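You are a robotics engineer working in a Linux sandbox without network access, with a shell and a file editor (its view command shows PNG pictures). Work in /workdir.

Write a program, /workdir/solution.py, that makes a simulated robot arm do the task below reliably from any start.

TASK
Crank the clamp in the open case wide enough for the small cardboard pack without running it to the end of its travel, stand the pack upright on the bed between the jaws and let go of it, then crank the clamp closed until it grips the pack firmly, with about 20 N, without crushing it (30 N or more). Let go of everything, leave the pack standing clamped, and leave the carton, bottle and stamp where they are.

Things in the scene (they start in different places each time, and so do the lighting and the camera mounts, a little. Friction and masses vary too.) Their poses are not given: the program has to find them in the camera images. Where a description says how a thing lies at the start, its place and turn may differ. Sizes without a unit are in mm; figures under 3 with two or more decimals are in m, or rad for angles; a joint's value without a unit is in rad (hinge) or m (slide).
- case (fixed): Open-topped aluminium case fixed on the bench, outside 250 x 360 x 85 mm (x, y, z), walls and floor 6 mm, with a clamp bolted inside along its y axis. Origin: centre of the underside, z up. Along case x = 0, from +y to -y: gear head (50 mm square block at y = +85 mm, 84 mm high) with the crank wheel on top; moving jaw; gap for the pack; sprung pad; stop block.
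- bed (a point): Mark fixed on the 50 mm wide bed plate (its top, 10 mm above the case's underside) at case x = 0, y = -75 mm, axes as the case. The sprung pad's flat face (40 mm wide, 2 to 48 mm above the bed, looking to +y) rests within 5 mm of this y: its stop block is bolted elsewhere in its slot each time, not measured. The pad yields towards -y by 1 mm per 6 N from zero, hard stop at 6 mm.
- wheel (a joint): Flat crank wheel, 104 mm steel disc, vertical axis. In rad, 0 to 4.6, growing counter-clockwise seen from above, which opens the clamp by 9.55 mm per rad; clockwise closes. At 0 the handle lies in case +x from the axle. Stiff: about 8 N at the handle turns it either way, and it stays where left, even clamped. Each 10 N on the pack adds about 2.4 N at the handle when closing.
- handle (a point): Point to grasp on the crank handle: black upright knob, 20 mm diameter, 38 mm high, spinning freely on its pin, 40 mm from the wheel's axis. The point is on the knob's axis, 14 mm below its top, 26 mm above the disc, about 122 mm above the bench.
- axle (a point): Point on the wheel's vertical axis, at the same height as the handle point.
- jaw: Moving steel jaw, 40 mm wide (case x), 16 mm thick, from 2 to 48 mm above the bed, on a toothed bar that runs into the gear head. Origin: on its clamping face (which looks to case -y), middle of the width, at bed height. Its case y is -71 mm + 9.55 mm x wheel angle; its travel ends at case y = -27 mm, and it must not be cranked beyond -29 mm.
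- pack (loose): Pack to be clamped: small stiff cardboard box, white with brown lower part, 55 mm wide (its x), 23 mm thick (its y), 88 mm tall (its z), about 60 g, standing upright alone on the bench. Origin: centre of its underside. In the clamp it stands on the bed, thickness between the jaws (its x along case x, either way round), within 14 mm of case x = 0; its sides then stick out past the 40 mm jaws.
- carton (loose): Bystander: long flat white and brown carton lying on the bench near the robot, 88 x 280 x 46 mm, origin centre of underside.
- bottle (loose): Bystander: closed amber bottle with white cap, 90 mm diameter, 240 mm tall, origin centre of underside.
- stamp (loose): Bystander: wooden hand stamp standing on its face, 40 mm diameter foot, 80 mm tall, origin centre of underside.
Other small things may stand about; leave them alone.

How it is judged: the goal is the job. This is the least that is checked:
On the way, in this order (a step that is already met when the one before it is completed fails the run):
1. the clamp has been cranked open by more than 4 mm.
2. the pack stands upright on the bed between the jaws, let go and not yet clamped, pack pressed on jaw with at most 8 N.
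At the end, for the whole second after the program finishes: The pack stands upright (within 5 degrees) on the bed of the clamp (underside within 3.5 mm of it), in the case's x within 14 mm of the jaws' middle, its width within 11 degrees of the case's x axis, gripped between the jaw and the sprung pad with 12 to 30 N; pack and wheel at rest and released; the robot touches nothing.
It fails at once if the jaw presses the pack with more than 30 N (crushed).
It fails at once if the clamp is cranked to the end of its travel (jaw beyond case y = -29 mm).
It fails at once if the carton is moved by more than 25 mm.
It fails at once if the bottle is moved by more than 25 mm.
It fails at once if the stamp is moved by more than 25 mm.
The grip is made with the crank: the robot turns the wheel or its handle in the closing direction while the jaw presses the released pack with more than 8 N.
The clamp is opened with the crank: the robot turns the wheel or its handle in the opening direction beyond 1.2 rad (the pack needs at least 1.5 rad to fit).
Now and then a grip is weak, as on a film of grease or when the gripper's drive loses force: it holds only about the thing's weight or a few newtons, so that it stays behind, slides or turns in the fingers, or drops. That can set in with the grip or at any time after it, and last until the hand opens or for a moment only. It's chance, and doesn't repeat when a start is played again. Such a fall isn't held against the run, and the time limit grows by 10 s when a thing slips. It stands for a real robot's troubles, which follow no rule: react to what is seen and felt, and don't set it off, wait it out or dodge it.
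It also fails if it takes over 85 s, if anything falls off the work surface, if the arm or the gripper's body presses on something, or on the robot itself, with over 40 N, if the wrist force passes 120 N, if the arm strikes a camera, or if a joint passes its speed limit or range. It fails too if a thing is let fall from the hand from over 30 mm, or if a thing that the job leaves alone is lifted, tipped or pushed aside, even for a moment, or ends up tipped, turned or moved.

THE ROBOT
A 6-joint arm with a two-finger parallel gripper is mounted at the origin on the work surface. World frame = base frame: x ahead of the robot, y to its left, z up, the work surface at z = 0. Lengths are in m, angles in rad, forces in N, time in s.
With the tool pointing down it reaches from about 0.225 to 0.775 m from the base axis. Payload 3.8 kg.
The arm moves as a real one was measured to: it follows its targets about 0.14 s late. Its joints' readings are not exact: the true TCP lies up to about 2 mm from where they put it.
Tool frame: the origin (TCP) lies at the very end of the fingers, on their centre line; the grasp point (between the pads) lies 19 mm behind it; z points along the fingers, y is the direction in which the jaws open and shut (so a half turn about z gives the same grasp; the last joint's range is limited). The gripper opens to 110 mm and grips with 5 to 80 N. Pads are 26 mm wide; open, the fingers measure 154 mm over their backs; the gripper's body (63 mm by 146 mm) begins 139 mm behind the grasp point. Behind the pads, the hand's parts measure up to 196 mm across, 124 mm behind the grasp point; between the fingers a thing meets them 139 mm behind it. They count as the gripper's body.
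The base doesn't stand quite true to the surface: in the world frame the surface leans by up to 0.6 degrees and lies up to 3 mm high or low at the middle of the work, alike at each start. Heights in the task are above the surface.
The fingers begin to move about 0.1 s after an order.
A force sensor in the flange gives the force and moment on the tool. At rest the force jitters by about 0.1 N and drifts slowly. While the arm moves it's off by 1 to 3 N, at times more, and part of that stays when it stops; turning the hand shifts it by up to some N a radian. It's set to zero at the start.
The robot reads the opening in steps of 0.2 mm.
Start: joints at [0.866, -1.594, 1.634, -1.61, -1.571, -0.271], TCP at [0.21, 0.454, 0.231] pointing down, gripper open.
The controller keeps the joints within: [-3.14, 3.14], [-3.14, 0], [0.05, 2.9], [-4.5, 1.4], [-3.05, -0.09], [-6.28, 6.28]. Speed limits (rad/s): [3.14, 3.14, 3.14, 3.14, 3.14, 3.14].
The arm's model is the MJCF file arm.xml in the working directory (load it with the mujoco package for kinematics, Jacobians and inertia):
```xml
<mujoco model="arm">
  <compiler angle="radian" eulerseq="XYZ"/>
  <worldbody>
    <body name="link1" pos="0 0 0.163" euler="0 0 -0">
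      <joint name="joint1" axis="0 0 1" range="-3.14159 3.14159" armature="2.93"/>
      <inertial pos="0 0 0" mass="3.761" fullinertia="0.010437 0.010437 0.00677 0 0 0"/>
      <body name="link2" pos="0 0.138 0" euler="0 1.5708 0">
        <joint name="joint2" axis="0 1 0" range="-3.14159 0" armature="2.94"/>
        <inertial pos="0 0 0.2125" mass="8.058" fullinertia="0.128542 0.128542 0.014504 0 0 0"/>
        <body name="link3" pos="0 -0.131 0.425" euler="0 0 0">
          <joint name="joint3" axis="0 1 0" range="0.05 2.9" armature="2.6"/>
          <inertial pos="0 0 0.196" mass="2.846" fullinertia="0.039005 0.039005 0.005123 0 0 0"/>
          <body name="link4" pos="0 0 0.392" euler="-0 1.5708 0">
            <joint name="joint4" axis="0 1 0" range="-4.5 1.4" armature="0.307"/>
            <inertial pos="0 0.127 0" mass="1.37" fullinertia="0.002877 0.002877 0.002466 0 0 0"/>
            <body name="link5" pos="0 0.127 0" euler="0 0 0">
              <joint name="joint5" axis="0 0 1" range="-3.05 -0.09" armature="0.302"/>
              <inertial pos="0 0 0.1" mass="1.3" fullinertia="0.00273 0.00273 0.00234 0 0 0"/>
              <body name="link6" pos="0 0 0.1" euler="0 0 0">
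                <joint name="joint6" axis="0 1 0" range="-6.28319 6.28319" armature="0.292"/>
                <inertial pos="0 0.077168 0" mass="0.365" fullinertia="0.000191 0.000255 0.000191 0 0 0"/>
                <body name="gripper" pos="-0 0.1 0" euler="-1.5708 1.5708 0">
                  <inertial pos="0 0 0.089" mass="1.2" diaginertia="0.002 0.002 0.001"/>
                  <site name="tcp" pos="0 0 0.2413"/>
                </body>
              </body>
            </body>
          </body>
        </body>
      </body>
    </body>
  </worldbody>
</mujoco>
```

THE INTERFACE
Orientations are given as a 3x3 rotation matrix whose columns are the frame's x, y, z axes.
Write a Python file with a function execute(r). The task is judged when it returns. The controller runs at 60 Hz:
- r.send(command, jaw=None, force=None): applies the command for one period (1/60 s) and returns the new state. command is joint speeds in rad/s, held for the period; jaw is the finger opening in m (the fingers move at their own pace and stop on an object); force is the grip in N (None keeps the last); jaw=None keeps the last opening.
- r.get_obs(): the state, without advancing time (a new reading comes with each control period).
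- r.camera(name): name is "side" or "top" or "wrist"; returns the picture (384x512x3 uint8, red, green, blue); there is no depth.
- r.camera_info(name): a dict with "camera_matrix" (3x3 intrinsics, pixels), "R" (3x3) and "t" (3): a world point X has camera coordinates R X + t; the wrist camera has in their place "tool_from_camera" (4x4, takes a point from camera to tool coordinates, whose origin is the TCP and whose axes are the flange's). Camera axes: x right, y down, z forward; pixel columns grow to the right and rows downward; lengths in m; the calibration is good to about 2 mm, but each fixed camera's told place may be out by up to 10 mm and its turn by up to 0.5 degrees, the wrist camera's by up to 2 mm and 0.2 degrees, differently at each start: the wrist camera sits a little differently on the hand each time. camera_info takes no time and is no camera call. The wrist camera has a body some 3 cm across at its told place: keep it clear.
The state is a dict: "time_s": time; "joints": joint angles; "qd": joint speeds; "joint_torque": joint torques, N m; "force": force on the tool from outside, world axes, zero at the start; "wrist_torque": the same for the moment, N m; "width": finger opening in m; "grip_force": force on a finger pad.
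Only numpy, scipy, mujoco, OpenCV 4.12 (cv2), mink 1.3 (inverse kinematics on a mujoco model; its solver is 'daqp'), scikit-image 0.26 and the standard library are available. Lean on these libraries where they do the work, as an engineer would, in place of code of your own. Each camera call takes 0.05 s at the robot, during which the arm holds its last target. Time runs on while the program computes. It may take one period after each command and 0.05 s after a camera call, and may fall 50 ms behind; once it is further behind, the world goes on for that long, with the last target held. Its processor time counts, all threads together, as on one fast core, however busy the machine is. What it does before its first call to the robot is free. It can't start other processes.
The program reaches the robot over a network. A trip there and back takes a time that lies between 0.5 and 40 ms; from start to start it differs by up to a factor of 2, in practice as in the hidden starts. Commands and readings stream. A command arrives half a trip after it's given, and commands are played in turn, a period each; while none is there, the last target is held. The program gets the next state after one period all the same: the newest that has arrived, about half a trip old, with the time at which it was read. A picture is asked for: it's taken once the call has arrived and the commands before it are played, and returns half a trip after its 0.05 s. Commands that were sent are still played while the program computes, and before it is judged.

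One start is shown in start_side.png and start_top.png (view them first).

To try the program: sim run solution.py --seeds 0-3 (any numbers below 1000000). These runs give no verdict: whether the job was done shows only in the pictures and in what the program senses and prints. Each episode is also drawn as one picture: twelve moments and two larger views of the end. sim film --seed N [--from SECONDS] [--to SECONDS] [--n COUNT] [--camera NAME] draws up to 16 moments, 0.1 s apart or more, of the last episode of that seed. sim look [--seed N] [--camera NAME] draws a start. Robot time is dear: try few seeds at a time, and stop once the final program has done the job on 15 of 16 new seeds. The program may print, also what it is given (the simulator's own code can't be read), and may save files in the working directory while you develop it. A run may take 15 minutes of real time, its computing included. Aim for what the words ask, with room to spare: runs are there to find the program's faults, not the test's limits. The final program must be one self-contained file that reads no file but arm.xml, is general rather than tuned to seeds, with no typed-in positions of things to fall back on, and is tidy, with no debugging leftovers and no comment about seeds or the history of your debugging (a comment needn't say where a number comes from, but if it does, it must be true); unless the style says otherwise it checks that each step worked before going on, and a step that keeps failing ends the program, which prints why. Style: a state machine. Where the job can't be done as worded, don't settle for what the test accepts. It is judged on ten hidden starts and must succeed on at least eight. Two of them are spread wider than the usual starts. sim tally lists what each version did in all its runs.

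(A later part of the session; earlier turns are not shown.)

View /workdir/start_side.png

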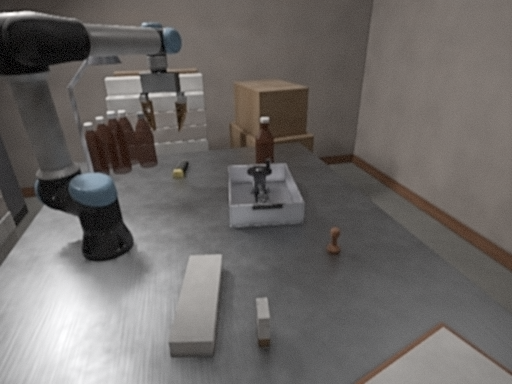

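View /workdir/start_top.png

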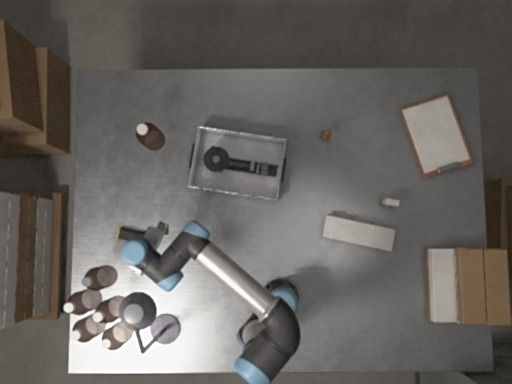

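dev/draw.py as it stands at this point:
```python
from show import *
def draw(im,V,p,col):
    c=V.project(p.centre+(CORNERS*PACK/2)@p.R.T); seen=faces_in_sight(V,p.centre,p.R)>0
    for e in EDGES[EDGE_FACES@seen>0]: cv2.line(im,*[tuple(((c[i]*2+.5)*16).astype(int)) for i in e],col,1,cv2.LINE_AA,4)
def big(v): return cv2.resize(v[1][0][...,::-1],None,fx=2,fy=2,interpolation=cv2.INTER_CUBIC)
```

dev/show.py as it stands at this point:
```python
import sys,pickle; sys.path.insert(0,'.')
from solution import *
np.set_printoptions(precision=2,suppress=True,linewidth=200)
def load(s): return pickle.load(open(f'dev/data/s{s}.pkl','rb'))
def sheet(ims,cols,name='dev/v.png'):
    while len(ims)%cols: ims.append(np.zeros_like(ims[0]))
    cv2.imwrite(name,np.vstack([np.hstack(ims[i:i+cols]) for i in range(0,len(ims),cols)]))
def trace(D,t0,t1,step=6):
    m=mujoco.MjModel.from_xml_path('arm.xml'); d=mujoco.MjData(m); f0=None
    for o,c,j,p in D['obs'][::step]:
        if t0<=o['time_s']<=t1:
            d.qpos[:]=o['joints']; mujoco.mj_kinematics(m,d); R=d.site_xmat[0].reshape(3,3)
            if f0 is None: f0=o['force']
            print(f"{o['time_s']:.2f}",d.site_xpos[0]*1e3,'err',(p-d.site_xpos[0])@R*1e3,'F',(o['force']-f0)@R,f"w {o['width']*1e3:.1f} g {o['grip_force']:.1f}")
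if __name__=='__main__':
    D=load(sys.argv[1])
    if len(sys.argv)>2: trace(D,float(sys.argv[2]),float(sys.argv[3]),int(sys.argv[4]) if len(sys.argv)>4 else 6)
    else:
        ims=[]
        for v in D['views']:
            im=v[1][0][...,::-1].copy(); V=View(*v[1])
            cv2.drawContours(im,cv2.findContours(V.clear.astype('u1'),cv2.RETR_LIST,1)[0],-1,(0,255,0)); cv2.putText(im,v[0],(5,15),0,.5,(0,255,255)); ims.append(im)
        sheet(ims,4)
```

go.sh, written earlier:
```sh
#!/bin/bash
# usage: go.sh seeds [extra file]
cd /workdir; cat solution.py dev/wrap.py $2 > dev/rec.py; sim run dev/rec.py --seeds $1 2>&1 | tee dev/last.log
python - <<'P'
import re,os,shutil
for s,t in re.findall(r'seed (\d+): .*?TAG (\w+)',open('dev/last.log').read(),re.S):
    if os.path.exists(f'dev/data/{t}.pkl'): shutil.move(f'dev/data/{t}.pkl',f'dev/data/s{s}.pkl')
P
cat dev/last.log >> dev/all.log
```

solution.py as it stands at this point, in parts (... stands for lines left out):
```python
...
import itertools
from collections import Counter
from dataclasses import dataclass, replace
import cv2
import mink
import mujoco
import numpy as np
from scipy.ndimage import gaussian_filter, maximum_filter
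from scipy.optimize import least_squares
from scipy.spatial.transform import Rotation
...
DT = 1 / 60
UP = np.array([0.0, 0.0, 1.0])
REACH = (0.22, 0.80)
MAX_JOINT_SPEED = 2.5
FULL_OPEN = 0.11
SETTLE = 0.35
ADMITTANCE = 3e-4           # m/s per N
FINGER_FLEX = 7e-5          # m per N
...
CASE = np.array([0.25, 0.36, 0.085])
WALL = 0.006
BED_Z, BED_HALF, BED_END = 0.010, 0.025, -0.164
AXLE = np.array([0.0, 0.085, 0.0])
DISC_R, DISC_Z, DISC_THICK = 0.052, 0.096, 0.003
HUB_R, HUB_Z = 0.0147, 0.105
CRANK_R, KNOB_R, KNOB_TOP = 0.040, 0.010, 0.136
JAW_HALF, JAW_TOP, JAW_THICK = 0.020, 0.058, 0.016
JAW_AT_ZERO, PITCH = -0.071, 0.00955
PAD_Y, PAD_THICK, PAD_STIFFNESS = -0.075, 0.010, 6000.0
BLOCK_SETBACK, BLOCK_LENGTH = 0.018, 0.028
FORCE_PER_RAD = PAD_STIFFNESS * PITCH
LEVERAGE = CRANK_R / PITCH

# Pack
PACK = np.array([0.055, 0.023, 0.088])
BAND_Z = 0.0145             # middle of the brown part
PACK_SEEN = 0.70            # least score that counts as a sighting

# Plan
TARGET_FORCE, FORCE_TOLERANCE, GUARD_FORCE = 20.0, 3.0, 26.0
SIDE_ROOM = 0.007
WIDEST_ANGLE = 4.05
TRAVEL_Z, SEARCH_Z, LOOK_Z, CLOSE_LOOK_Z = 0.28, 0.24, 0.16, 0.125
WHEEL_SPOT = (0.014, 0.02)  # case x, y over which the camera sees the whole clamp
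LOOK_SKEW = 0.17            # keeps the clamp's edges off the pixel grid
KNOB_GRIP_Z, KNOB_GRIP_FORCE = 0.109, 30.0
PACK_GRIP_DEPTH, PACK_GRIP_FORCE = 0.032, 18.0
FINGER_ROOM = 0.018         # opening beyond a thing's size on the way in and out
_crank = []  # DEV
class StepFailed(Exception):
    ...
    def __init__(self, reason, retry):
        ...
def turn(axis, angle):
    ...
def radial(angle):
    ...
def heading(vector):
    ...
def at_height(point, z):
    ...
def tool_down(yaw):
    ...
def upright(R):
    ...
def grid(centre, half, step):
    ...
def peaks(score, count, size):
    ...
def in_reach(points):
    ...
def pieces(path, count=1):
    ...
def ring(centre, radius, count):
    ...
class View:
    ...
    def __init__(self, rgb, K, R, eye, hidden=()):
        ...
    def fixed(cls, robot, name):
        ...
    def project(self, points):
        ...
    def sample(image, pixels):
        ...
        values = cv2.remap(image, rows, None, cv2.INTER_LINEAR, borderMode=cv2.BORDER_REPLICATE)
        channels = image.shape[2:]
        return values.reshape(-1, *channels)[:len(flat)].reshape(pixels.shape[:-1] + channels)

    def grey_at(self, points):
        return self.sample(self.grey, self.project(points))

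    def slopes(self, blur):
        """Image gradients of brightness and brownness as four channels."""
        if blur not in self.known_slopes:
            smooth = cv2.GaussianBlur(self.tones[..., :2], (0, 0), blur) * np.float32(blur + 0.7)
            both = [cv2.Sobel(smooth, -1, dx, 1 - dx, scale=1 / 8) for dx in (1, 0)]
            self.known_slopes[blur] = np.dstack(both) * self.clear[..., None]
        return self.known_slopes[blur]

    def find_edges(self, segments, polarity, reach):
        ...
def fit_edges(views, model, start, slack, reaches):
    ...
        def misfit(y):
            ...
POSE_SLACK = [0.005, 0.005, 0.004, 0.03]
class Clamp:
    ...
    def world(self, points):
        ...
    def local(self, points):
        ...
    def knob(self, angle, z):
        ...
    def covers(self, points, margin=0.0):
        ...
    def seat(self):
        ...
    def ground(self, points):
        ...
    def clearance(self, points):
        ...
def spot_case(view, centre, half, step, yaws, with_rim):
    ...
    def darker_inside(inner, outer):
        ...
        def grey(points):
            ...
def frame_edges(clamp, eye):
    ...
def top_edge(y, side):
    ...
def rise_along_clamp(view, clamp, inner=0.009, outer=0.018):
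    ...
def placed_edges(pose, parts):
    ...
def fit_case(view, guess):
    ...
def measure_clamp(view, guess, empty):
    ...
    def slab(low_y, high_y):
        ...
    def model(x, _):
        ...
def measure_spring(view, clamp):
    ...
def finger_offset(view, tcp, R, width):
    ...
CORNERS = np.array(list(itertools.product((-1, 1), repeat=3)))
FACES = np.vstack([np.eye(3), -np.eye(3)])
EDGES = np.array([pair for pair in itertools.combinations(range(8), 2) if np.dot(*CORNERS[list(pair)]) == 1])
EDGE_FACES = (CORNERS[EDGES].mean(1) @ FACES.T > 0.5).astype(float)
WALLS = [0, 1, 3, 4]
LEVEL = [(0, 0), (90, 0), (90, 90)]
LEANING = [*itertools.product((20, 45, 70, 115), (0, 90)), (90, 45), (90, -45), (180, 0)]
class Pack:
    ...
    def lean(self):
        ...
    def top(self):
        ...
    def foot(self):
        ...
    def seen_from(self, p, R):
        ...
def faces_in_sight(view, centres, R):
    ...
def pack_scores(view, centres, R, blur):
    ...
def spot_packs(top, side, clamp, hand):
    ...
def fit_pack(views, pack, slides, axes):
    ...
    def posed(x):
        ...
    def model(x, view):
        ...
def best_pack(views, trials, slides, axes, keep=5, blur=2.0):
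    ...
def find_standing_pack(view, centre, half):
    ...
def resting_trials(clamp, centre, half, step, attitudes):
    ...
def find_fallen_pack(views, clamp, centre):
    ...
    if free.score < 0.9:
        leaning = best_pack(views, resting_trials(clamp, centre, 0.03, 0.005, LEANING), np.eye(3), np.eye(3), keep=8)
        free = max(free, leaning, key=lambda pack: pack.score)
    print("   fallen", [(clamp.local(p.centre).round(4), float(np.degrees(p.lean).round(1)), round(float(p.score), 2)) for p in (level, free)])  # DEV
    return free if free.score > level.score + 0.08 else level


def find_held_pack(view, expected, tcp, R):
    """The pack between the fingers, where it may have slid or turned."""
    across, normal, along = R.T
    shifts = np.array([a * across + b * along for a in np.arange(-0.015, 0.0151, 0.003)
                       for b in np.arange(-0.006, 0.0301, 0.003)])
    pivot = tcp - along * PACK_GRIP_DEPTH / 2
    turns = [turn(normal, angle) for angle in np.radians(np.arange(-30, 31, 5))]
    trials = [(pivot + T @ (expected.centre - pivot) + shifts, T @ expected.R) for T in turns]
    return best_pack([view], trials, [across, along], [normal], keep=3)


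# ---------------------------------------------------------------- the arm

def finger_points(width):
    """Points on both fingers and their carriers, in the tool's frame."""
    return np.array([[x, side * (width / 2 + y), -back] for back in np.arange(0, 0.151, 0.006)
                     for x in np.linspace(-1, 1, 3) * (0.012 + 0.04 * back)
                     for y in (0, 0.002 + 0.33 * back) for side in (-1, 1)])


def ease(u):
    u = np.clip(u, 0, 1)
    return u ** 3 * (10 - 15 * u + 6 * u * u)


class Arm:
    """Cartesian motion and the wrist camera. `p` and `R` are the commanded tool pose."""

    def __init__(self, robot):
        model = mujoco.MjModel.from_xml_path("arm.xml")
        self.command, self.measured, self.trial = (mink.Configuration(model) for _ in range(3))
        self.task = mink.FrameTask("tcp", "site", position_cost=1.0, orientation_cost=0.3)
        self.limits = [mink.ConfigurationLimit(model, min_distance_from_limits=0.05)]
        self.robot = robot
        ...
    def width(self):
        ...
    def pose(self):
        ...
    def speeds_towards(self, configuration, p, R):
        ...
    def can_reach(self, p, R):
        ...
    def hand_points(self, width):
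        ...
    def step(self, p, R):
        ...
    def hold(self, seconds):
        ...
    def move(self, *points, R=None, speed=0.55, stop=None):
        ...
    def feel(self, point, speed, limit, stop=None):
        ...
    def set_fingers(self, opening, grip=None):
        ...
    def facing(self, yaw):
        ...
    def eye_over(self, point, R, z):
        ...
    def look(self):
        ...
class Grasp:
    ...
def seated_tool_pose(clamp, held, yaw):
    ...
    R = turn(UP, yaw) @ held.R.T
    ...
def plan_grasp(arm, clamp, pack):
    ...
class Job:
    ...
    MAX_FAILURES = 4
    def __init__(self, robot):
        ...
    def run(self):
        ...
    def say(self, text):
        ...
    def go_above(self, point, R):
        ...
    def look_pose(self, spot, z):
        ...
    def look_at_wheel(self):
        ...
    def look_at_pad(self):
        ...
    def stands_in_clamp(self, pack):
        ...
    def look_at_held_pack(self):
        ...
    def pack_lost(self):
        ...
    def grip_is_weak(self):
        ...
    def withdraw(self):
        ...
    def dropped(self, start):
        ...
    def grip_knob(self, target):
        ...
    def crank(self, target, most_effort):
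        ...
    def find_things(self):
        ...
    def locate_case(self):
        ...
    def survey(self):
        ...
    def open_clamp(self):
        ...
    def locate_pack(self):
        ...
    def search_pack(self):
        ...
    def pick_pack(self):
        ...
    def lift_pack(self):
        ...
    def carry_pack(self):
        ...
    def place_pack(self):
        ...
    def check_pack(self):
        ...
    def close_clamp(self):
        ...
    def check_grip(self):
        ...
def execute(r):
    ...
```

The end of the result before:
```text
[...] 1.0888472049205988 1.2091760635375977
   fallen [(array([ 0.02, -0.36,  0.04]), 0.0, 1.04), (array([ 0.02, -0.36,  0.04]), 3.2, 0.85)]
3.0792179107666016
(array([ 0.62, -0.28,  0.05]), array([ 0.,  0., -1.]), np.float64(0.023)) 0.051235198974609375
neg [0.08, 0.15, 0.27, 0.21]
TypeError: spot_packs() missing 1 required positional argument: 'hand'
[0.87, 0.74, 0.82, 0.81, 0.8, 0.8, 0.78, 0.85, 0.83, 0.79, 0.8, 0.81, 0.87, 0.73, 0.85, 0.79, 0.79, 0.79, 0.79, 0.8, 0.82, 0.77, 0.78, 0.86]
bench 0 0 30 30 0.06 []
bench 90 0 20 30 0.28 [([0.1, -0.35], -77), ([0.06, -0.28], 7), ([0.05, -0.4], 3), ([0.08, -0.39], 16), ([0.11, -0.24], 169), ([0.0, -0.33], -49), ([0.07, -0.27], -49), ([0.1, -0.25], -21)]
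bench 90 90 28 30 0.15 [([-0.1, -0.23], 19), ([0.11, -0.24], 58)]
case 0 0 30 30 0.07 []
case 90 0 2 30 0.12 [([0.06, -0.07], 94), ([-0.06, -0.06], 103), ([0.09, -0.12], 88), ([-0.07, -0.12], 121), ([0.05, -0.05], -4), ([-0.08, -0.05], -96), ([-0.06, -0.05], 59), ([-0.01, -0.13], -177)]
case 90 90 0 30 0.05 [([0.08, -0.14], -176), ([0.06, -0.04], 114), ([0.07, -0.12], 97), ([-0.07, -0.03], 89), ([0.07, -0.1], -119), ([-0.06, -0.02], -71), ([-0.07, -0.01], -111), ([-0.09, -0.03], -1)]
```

```bash
cd /workdir; dev/go.sh 2,14,15,17 | grep -v "case fit"
```

```text
seed 2: ran (37.88 s, 2.2 s of it while the program computed)
  peaks (forces smoothed over 0.04 s; joint_speed as a share of its limit): {'wrist_N': 30.9, 'joint_speed': 0.79}
  printed:
    TAG 52ae81
      0.0 s  find_things
       case [ 0.458 -0.009  0.   ] 0.84 [(array([ 0.472, -0.312]), 1.88), (array([ 0.76 , -0.224]), 0.97), (array([0.104, 0.768]), 0.91), (array([ 0.528, -0.6  ]), 0.84)]
      3.7 s  locate_case
       finger offset -0.0
      4.2 s  survey
       clamp fit [ 439.5   -8.4   -2.4 -270.5  689.8  -65.1  -73.5] on 0.82 mismatch -0.64 knob 0.87
      5.1 s  wheel at 0.69 rad, the jaws will meet the pack at 2.214 rad
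      5.1 s  open_clamp
       grip give [-0.   -0.58 -0.  ] 0.017253
       crank [ 0.69   3.68  -0.001] give [ 0.03 -2.72 -0.51] effort 8.36 8.36
     12.5 s  survey
       clamp fit [ 439.5   -8.4   -2.4 -271.2 3696.9  -36.2  -73.5] on 0.82 mismatch -0.51 knob 0.82
     13.5 s  wheel at 3.70 rad, the jaws will meet the pack at 2.203 rad
     13.5 s  locate_pack
       pack [ 0.4526 -0.3108  0.0416] 0.971 0.89
       pack [ 0.4527 -0.3098  0.0416] 0.955 0.81
     16.6 s  pick_pack
       grasp [ 0.4527 -0.3098  0.0536] [ 0.  0. -1.] 0.023
     18.5 s  lift_pack
       held [-0.4 -0.  -0.8] 0.4 0.62 0.022152
     19.2 s  carry_pack
       held [-0.  -0.   0.1] 0.3 0.71 0.022152
     21.3 s  place_pack
       place [-0.      0.     -0.0005]
     24.5 s  check_pack
       in clamp [ 0.0004 -0.0533  0.054 ] -0.013 1.1 0.00765
     25.6 s  close_clamp
       grip give [-2.64  2.47 -0.  ] 0.017253
       crank [3.697 1.859 0.001] give [-3.19  2.75 -1.02] effort 13.62 13.57
     33.2 s  survey
       clamp fit [ 439.5   -8.4   -2.2 -270.6 1858.1  -53.6  -73.5] on 0.86 mismatch -0.39 knob 0.84
     35.0 s  check_grip
       in clamp [ 0.0004 -0.0642  0.054 ] -0.021 0.8 0.00465
     36.4 s  grip 20.1 N (wheel 20.1, pad 18.0, crank 21.8)
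     36.4 s  done: the pack stands clamped
seed 14: ran (38.28 s, 2.51 s of it while the program computed)
  peaks (forces smoothed over 0.04 s; joint_speed as a share of its limit): {'wrist_N': 18.38, 'joint_speed': 0.55}
  printed:
    TAG 132edb
      0.0 s  find_things
       case [0.631 0.176 0.   ] 0.86 [(array([ 0.608, -0.216]), 1.44), (array([ 0.232, -0.288]), 1.1), (array([ 0.264, -0.432]), 1.04), (array([0.104, 0.736]), 1.03)]
      3.9 s  locate_case
       finger offset 0.0008
      4.4 s  survey
       clamp fit [630.7 169.8  -2.8 267.7 713.3 -65.  -75. ] on 0.87 mismatch -0.78 knob 0.77
      5.3 s  wheel at 0.71 rad, the jaws will meet the pack at 2.066 rad
      5.3 s  open_clamp
       grip give [ 0.   -0.52  0.  ] 0.017253
       crank [ 0.713  3.532 -0.001] give [ 0.03 -1.52 -0.51] effort 9.04 8.46
     12.6 s  survey
       clamp fit [ 630.6  169.9   -2.9  267.5 3550.9  -37.8  -75.2] on 0.88 mismatch -0.75 knob 0.74
     13.5 s  wheel at 3.55 rad, the jaws will meet the pack at 2.048 rad
     13.5 s  locate_pack
       pack [ 0.6253 -0.2401  0.0411] 0.11 0.88
       pack [ 0.6252 -0.2409  0.0411] 0.126 1.1
     16.7 s  pick_pack
       grasp [ 0.6252 -0.2409  0.0531] [ 0.  0. -1.] 0.023
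     18.6 s  lift_pack
       held [ 0.6 -0.   0.1] 0.5 0.68 0.022152
     19.4 s  carry_pack
       held [ 0.  -0.  -0.7] 0.1 0.68 0.022152
     21.5 s  place_pack
       place [-0.      0.     -0.0008]
     24.6 s  check_pack
       in clamp [ 0.0004 -0.0554  0.054 ] 0.016 0.98 0.00845
     25.7 s  close_clamp
       grip give [ 1.48 -1.98  0.  ] 0.017253
       crank [3.551 1.708 0.001] give [ 2.18 -2.35 -0.97] effort 13.16 12.72
     33.4 s  survey
       clamp fit [ 630.6  169.9   -2.8  267.9 1711.6  -55.6  -75.2] on 0.91 mismatch -0.98 knob 0.85
     35.3 s  check_grip
       in clamp [ 0.0005 -0.0661  0.054 ] -0.002 0.81 0.00555
     36.7 s  grip 17.8 N (wheel 19.8, pad 17.4, crank 17.8)
     36.7 s  done: the pack stands clamped
seed 15: ran (37.8 s, 2.35 s of it while the program computed)
  peaks (forces smoothed over 0.04 s; joint_speed as a share of its limit): {'wrist_N': 25.5, 'joint_speed': 0.56}
  printed:
    TAG c0c366
      0.0 s  find_things
       case [0.501 0.162 0.   ] 0.83 [(array([ 0.536, -0.384]), 1.78), (array([ 0.728, -0.152]), 0.98), (array([ 0.192, -0.344]), 0.97), (array([ 0.2  , -0.272]), 0.96)]
      3.6 s  locate_case
       finger offset 0.0032
      4.1 s  survey
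       clamp fit [ 503.   155.7   -1.4 -306.6  669.6  -65.5  -79.8] on 0.93 mismatch -0.94 knob 0.79
      5.0 s  wheel at 0.67 rad, the jaws will meet the pack at 1.584 rad
      5.0 s  open_clamp
       grip give [ 0.   -0.59 -0.  ] 0.017253
       crank [ 0.67   3.05  -0.001] give [ 0.14 -0.08  0.23] effort 9.11 8.56
     11.8 s  survey
       clamp fit [ 502.8  155.6   -1.9 -307.  3064.6  -42.6  -79.7] on 0.91 mismatch -0.90 knob 0.80
     12.8 s  wheel at 3.06 rad, the jaws will meet the pack at 1.587 rad
     12.8 s  locate_pack
       pack [ 0.5404 -0.3895  0.0421] 2.511 1.06
       pack [ 0.5399 -0.3906  0.0421] 2.506 0.95
     16.7 s  pick_pack
       grasp [ 0.5399 -0.3906  0.0541] [ 0.  0. -1.] 0.023
     18.6 s  lift_pack
       held [ 5.  -0.   1.7] 14.4 0.51 0.022152
     19.3 s  carry_pack
       held [ 1.1 -0.   2.2] 0.8 0.62 0.022152
     21.9 s  place_pack
       place [-0.      0.     -0.0008]
     25.0 s  check_pack
       in clamp [ 0.0009 -0.06    0.054 ] -0.007 0.85 0.00885
     26.1 s  close_clamp
       grip give [ 0.11 -1.47  0.  ] 0.017253
       crank [3.065 1.237 0.001] give [ 0.94 -2.32 -0.68] effort 13.99 13.48
     33.3 s  survey
       clamp fit [ 502.8  155.6   -1.5 -307.2 1230.7  -60.3  -79.7] on 0.90 mismatch -1.01 knob 0.85
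     34.8 s  check_grip
       in clamp [ 0.0012 -0.0703  0.054 ] -0.003 0.59 0.0052
     36.2 s  grip 20.6 N (wheel 20.4, pad 21.9, crank 20.6)
     36.2 s  check_grip failed: the pack no longer stands between the jaws
     36.2 s  giving up: the pack no longer stands between the jaws
seed 17: ran (38.03 s, 1.93 s of it while the program computed)
  peaks (forces smoothed over 0.04 s; joint_speed as a share of its limit): {'wrist_N': 17.29, 'joint_speed': 0.79}
  printed:
    TAG b0d504
      0.0 s  find_things
       case [0.644 0.023 0.   ] 0.83 [(array([ 0.448, -0.368]), 1.63), (array([ 0.48 , -0.616]), 1.08), (array([ 0.704, -0.248]), 0.97), (array([ 0.216, -0.352]), 0.9)]
      3.7 s  locate_case
       finger offset 0.0017
      4.2 s  survey
       clamp fit [658.7  12.2  -1.6 -77.7 455.3 -67.5 -77.1] on 0.87 mismatch -0.89 knob 0.87
      5.1 s  wheel at 0.46 rad, the jaws will meet the pack at 1.863 rad
      5.1 s  open_clamp
       grip give [-0.   -0.44 -0.  ] 0.017253
       crank [ 0.455  3.329 -0.001] give [ 0.09 -0.24 -0.29] effort 8.66 8.51
     12.3 s  survey
       clamp fit [ 658.7   12.2   -2.1  -77.6 3339.8  -40.   -77.3] on 0.89 mismatch -0.85 knob 0.91
     13.3 s  wheel at 3.34 rad, the jaws will meet the pack at 1.835 rad
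     13.3 s  locate_pack
       pack [ 0.4654 -0.3815  0.0419] 1.466 1.0
       pack [ 0.4651 -0.3816  0.0419] 1.459 1.08
     16.6 s  pick_pack
       grasp [ 0.4651 -0.3816  0.0539] [ 0.  0. -1.] 0.023
     18.4 s  lift_pack
       held [ 0.6 -0.   0.1] 0.5 0.63 0.022152
     19.2 s  carry_pack
       held [ 0.1  0.  -1.4] 0.2 0.68 0.022152
     21.5 s  place_pack
       place [-0.      0.     -0.0013]
     24.8 s  check_pack
       in clamp [ 0.0002 -0.0575  0.054 ] 0.007 1.02 0.00815
     25.9 s  close_clamp
       grip give [ 0.25 -0.4  -0.  ] 0.017253
       crank [3.34  1.5   0.001] give [ 1.25 -0.52 -0.79] effort 13.75 13.64
     33.3 s  survey
       clamp fit [ 658.6   12.1   -1.7  -77.9 1499.   -57.5  -77.3] on 0.90 mismatch -0.81 knob 0.95
     35.0 s  check_grip
       in clamp [ 0.0002 -0.0679  0.054 ] -0.008 0.68 0.00445
     36.5 s  grip 21.5 N (wheel 20.1, pad 22.2, crank 21.5)
     36.5 s  check_grip failed: the pack no longer stands between the jaws
     36.5 s  giving up: the pack no longer stands between the jaws
seed 2 drawn, picture: /workdir/pics/film_11_2.png
seed 14 drawn, picture: /workdir/pics/film_11_14.png
seed 15 drawn, picture: /workdir/pics/film_11_15.png
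seed 17 drawn, picture: /workdir/pics/film_11_17.png
4 run
```

```bash
cd /workdir; cat > dev/held.py <<'E'
import sys; sys.path.insert(0,'dev')
from draw import *
ims=[]
for s in sys.argv[1:]:
    D=load(s)
    for v in D['views']:
        if v[0] in('lift_pack','carry_pack'):
            V=View(*v[1]); im=big(v); p,R=v[3]; h=Pack(**v[5]); e=Pack(p+R@h.centre,R@h.R); draw(im,V,e,(0,255,0))
            f=find_held_pack(V,e,p,R); draw(im,V,f,(0,0,255))
            cv2.drawContours(im,[c*2 for c in cv2.findContours(V.clear.astype('u1'),cv2.RETR_LIST,1)[0]],-1,(255,0,0))
            g=fit_pack([V],e,[R[:,0],R[:,2]],[R[:,1]])
            print(s,v[0],round(float(f.score),2),round(float(g.score),2),(f.centre-e.centre)@R*1e3,np.degrees(Rotation.from_matrix(f.R@e.R.T).magnitude()).round(1))
            ims.append(im[260:700,310:566])
sheet(ims,8)
E
python dev/held.py 0 2 13 14 15 17 22; python - <<'E'
import sys; sys.path.insert(0,'dev')
from show import *
for s in (2,15):
    D=load(s); t=np.array([o[0]['time_s'] for o in D['obs']]); F=np.array([o[0]['force'] for o in D['obs']])
    d=np.linalg.norm(F[20:]-F[:-20],axis=1); print(s,[(round(t[20+i[0]],1),round(d[i],1)) for i in peaks(d,5,60)], t[np.linalg.norm(F,axis=1).argmax()])
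E
python dev/show.py 2 22.3 24 5
```

View /workdir/dev/v.png

View /workdir/pics/film_11_15.png

```text
0 lift_pack 0.47 0.6 [ 6.31 -0.   21.99] 12.7
0 carry_pack 0.55 0.5 [0.22 0.   9.82] 2.3
2 lift_pack 0.62 0.62 [-0.35 -0.   -0.84] 0.4
2 carry_pack 0.71 0.71 [-0.02 -0.    0.12] 0.3
13 lift_pack 0.63 0.63 [ 0.73 -0.    1.96] 0.3
13 carry_pack 0.64 0.63 [0.08 0.   0.61] 0.8
14 lift_pack 0.68 0.68 [0.62 0.   0.08] 0.5
14 carry_pack 0.68 0.68 [ 0.04  0.   -0.7 ] 0.1
15 lift_pack 0.51 0.45 [ 5.03 -0.    1.68] 14.4
15 carry_pack 0.62 0.61 [ 1.13 -0.    2.18] 0.8
17 lift_pack 0.63 0.63 [ 0.61 -0.    0.09] 0.5
17 carry_pack 0.68 0.68 [ 0.07  0.   -1.37] 0.2
22 lift_pack 0.64 0.64 [ 0.52 -0.   -0.16] 0.5
22 carry_pack 0.6 0.6 [-0.01  0.   -0.77] 0.0
2 [(np.float64(28.7), np.float64(47.0)), (np.float64(23.3), np.float64(34.9)), (np.float64(32.3), np.float64(14.2)), (np.float64(7.2), np.float64(12.5)), (np.float64(8.2), np.float64(9.7))] 28.6833
15 [(np.float64(28.9), np.float64(37.0)), (np.float64(23.9), np.float64(28.3)), (np.float64(7.0), np.float64(17.4)), (np.float64(32.4), np.float64(14.7)), (np.float64(10.9), np.float64(8.9))] 28.8583
22.32 [424.67 -61.16  77.74] err [-0.18 -0.02  7.94] F [0. 0. 0.] w 22.2 g 18.0
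22.41 [424.59 -61.12  72.44] err [-0.26 -0.04  2.85] F [-0.15 -0.6   0.02] w 22.2 g 18.0
22.49 [424.67 -61.16  70.44] err [-0.17 -0.02  0.85] F [ 0.54 -0.27  0.06] w 22.2 g 18.0
22.57 [424.72 -61.18  69.79] err [-0.12 -0.02  0.25] F [ 0.2  -0.46  0.01] w 22.2 g 18.0
22.66 [424.76 -61.2   69.58] err [-0.08 -0.01  0.3 ] F [ 0.27 -0.28 -0.01] w 22.2 g 18.0
22.74 [424.79 -61.21  69.36] err [-0.05 -0.01  0.69] F [ 0.35 -0.46 -0.37] w 22.2 g 18.0
22.82 [424.8  -61.21  68.9 ] err [-0.04 -0.01  1.21] F [ 0.08  0.05 -0.22] w 22.2 g 18.0
22.91 [424.8  -61.22  68.12] err [-0.03 -0.    1.74] F [ 0.48 -0.19 -0.36] w 22.2 g 18.0
22.99 [424.8  -61.22  67.  ] err [-0.03 -0.01  2.17] F [ 0.63  0.04 -0.2 ] w 22.2 g 18.0
23.07 [424.8  -61.22  65.61] err [-0.03 -0.01  2.44] F [ 0.53  0.18 -0.5 ] w 22.2 g 18.0
23.16 [424.79 -61.21  64.05] err [-0.05 -0.01  2.49] F [ 0.37  0.01 -1.  ] w 22.2 g 18.0
23.24 [425.11 -61.35  62.82] err [0.3  0.04 2.05] F [  6.42   1.05 -22.16] w 22.2 g 18.0
23.32 [425.48 -61.54  62.63] err [0.72 0.13 0.16] F [ 10.97   1.84 -32.85] w 22.2 g 18.0
23.41 [425.28 -61.44  62.98] err [ 0.5   0.09 -0.13] F [  6.43   1.28 -16.64] w 22.2 g 18.0
23.49 [425.   -61.3   63.16] err [0.19 0.03 0.05] F [ 2.91  0.21 -7.01] w 22.2 g 18.0
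23.57 [424.89 -61.25  63.12] err [0.07 0.   0.01] F [ 0.44  0.18 -1.39] w 33.9 g 0.0
23.66 [424.84 -61.23  63.09] err [ 0.01  0.   -0.01] F [ 0.7   0.12 -1.15] w 39.8 g 0.0
23.74 [424.83 -61.22  63.11] err [ 0.  0. -0.] F [ 0.66  0.35 -1.32] w 40.7 g 0.0
23.82 [424.83 -61.23  63.11] err [ 0.    0.01 -0.15] F [ 0.65  0.17 -1.09] w 40.9 g 0.0
23.91 [424.75 -61.19  63.32] err [-0.08 -0.01 -4.6 ] F [ 0.69  0.22 -0.79] w 40.9 g 0.0
23.99 [424.57 -61.11  66.19] err [ -0.26  -0.04 -14.24] F [0.69 0.22 1.17] w 40.9 g 0.0
```

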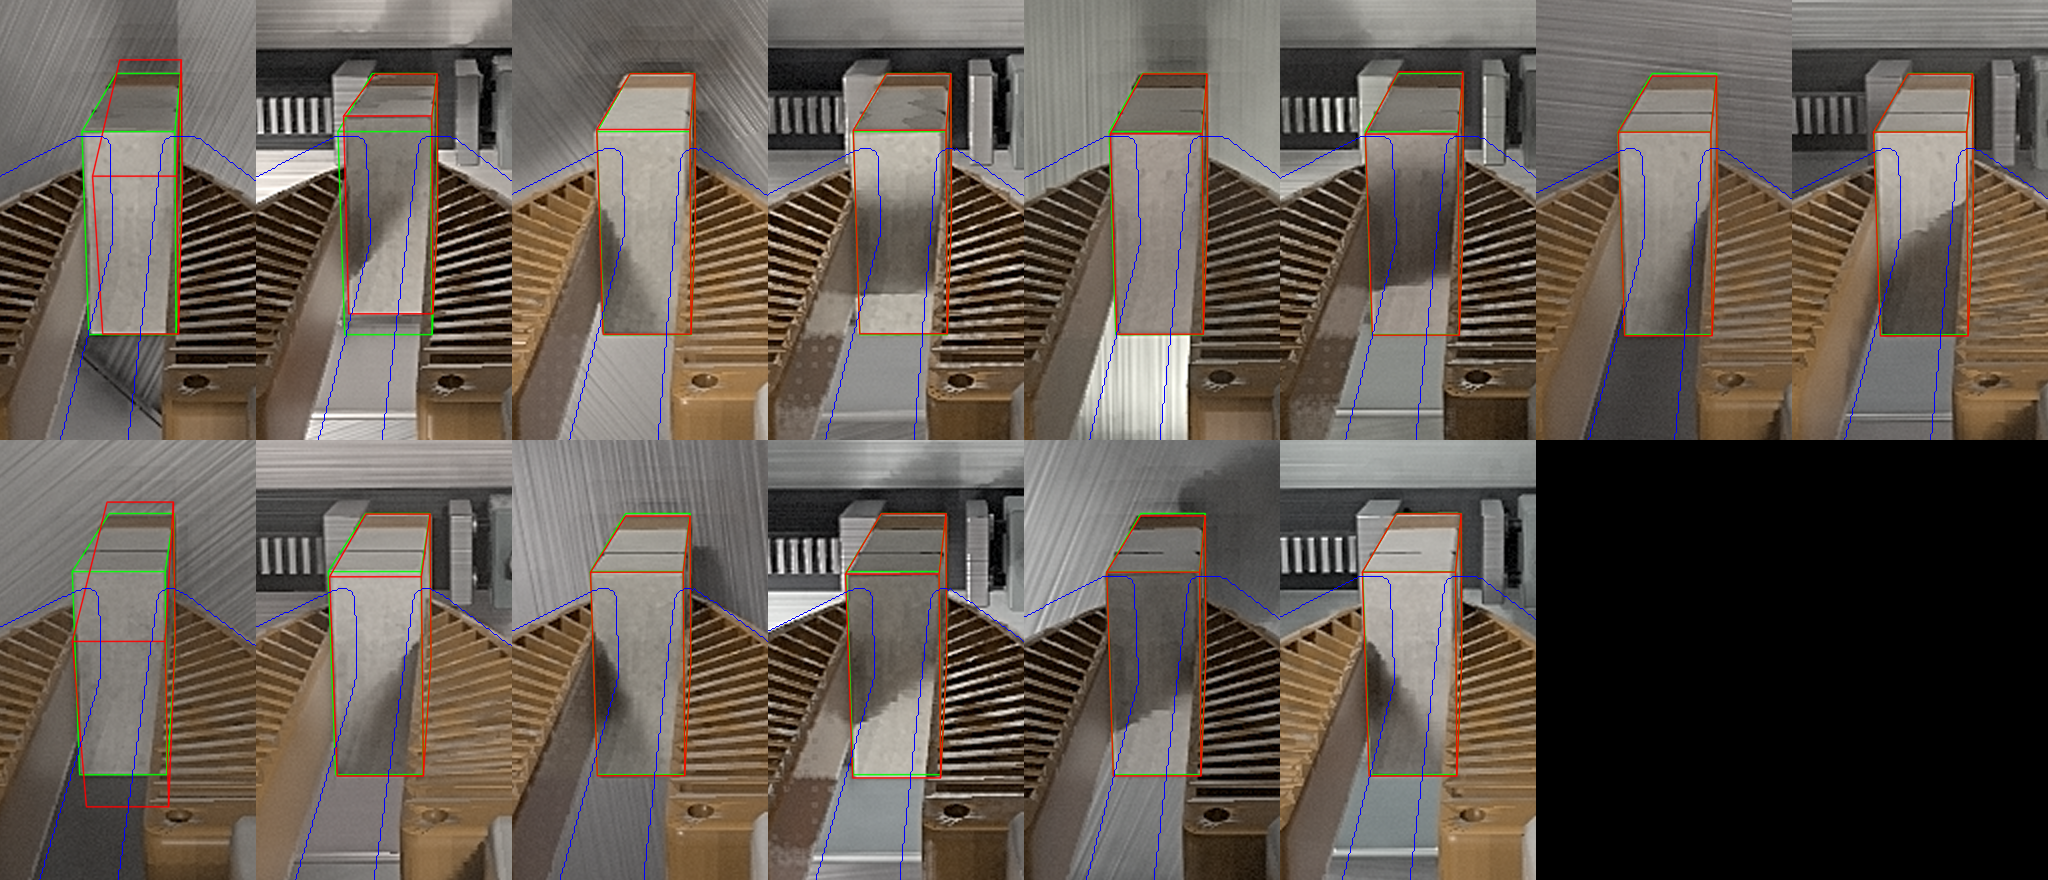

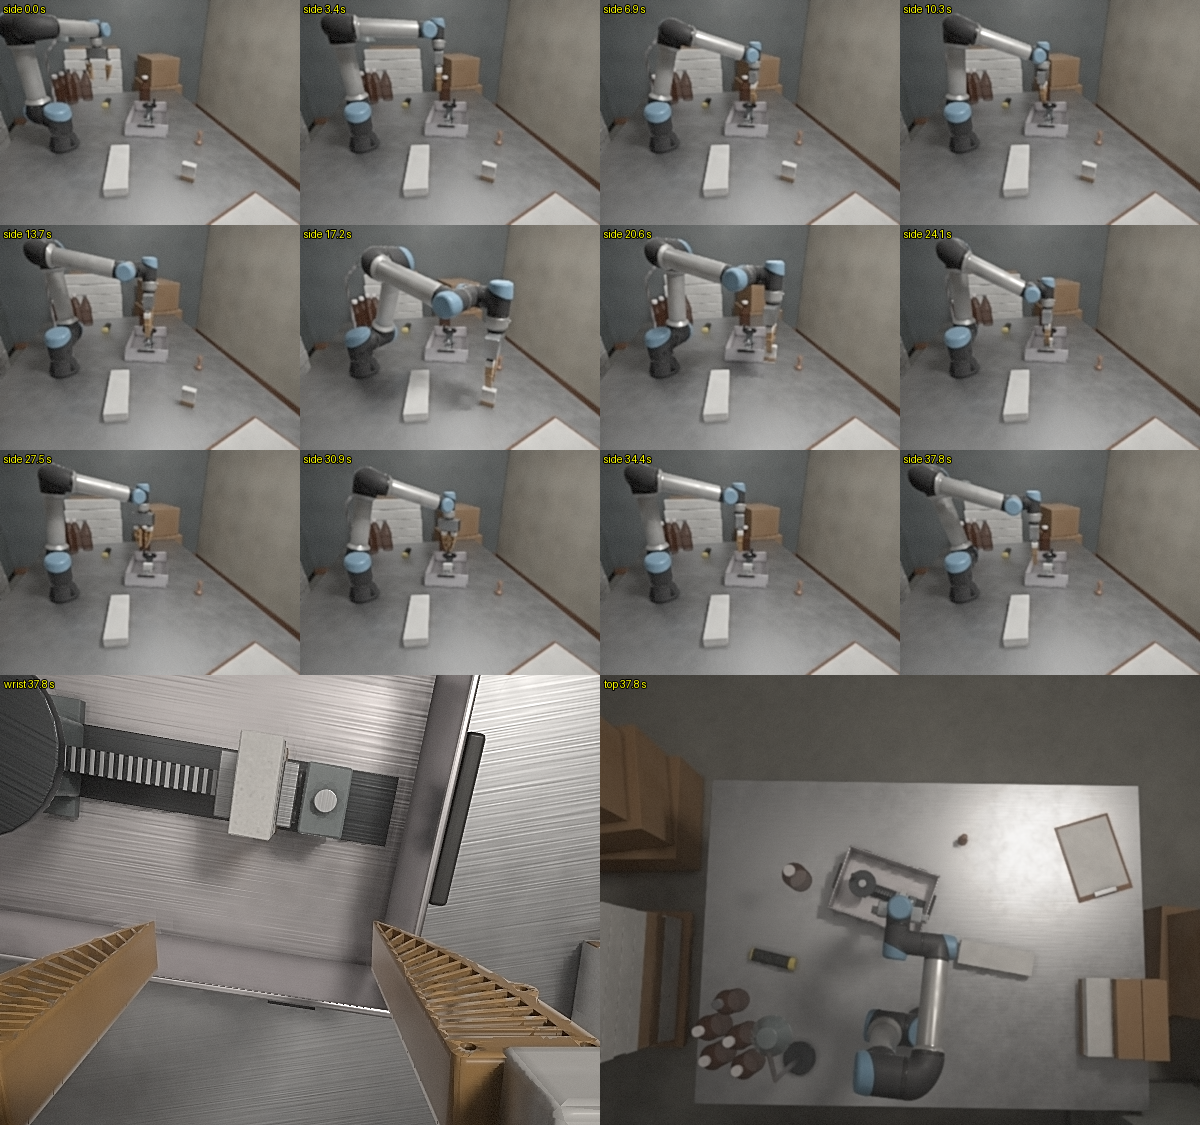

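```bash
cd /workdir; python - <<'E'
exec(open('dev/ed.py').read())
rep("def find_held_pack","# ---------------------------------------------------------------- the arm",'''def find_held_pack(view, expected, tcp, R):
    """The pack between the fingers, where it may have slid or turned from `expected`.

    The fingers fix its sides, so it is found by the edges that run from finger to finger."""
    across, normal, along = R.T
    shifts = np.array([a * across + b * along for a in np.arange(-0.010, 0.0101, 0.001)
                       for b in np.arange(-0.004, 0.0301, 0.001)])
    size = np.abs(normal @ expected.R) @ PACK
    edges = EDGES[np.abs(np.diff(CORNERS[EDGES], axis=1)[:, 0] @ expected.R.T @ normal) > 1]
    middles = CORNERS[edges].mean(1) * PACK / 2
    rim = middles[middles[:, 2] < 0] + BAND_TOP * UP
    middles = np.vstack([middles, rim])
    faces = np.isclose(middles @ FACES.T, np.abs(FACES) @ PACK / 2)
    span = np.outer(np.linspace(-0.3, 0.3, 5), size * normal)
    pivot = tcp - along * PACK_GRIP_DEPTH / 2
    found = []
    for angle in np.radians(np.arange(-20, 20.1, 1.0)):
        T = turn(normal, angle)
        centres, turned = pivot + T @ (expected.centre - pivot) + shifts, T @ expected.R
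        seen = (faces_in_sight(view, centres, turned) > 0.02) @ faces.T
        pixels = view.project(centres[:, None, None] + (middles @ turned.T)[:, None] + span)
        slope = view.sample(view.slopes(0.7, masked=False), pixels).mean(2)
        score = (np.tanh(np.hypot(slope[..., 2], 2 * slope[..., 3]) / 0.06) * seen).sum(1) / 4
        score -= 4 * np.linalg.norm(shifts, axis=1) + 0.7 * abs(angle)
        found.append(Pack(centres[score.argmax()], turned, score.max()))
    return max(found, key=lambda pack: pack.score)


''')
sub("def slopes(self, blur):","def slopes(self, blur, masked=True):")
sub("if blur not in self.known_slopes:","if (blur, masked) not in self.known_slopes:")
sub("self.known_slopes[blur] = np.dstack(both) * self.clear[..., None]","self.known_slopes[blur, masked] = np.dstack(both) * (self.clear[..., None] if masked else 1)")
sub("return self.known_slopes[blur]","return self.known_slopes[blur, masked]")
sub("BAND_Z = 0.0145             # middle of the brown part\n","BAND_Z, BAND_TOP = 0.0145, 0.026    # middle and top of the brown part\n")
save()
E
python - <<'E'
import sys; sys.path.insert(0,'/workdir/dev')
from show import *
for s in (2,14,15,17):
    D=load(s); v=[v for v in D['views'] if v[0]=='carry_pack'][0]; V=View(*v[1]); p,R=v[3]; h=Pack(**v[5]); e=Pack(p+R@h.centre,R@h.R)
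    n=e.R[:,0]*np.sign(e.R[:,0]@(V.eye-e.centre)); z=np.arange(-6,40,2)/1e3
    print(V.sample(V.brown,V.project(e.foot+n*.0275+z[:,None]*UP)))
print(z*1e3)
E
time python dev/held.py 0 2 13 14 15 17 22
```

```text
[0.17 0.21 0.24 0.25 0.26 0.28 0.31 0.34 0.37 0.41 0.43 0.45 0.46 0.46 0.43 0.38 0.32 0.26 0.2  0.17 0.14 0.12 0.1 ]
[0.1  0.11 0.13 0.14 0.15 0.16 0.18 0.2  0.22 0.24 0.25 0.27 0.28 0.28 0.29 0.28 0.27 0.24 0.21 0.18 0.15 0.12 0.11]
[0.09 0.11 0.12 0.14 0.15 0.17 0.19 0.22 0.24 0.27 0.28 0.29 0.3  0.3  0.29 0.27 0.24 0.2  0.17 0.14 0.11 0.09 0.08]
[0.07 0.09 0.12 0.15 0.17 0.2  0.23 0.27 0.3  0.34 0.36 0.37 0.37 0.37 0.36 0.34 0.32 0.29 0.26 0.21 0.16 0.12 0.09]
[-6. -4. -2.  0.  2.  4.  6.  8. 10. 12. 14. 16. 18. 20. 22. 24. 26. 28. 30. 32. 34. 36. 38.]
0 lift_pack 1.0 0.6 [0. 0. 0.] 0.0
0 carry_pack 0.92 0.5 [-2.51 -0.    4.  ] 1.0
2 lift_pack 0.87 0.62 [ 0.49 -0.   -0.  ] 1.0
2 carry_pack 0.98 0.71 [0. 0. 0.] 0.0
13 lift_pack 0.99 0.63 [ 1. -0.  1.] 0.0
13 carry_pack 0.92 0.63 [0. 0. 0.] 0.0
14 lift_pack 0.95 0.68 [ 0.49 -0.   -1.  ] 1.0
14 carry_pack 0.97 0.68 [ 0.  0. -1.] 0.0
15 lift_pack 0.94 0.45 [0.49 0.   1.  ] 1.0
15 carry_pack 0.93 0.61 [-1.  0. -3.] 0.0
17 lift_pack 0.84 0.63 [0. 0. 0.] 0.0
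17 carry_pack 0.91 0.68 [2. 0. 2.] 0.0
22 lift_pack 0.97 0.64 [0. 0. 0.] 0.0
22 carry_pack 0.86 0.6 [ 0.49  0.   -1.  ] 1.0

real	0m3.176s
user	0m3.612s
sys	0m0.180s
```

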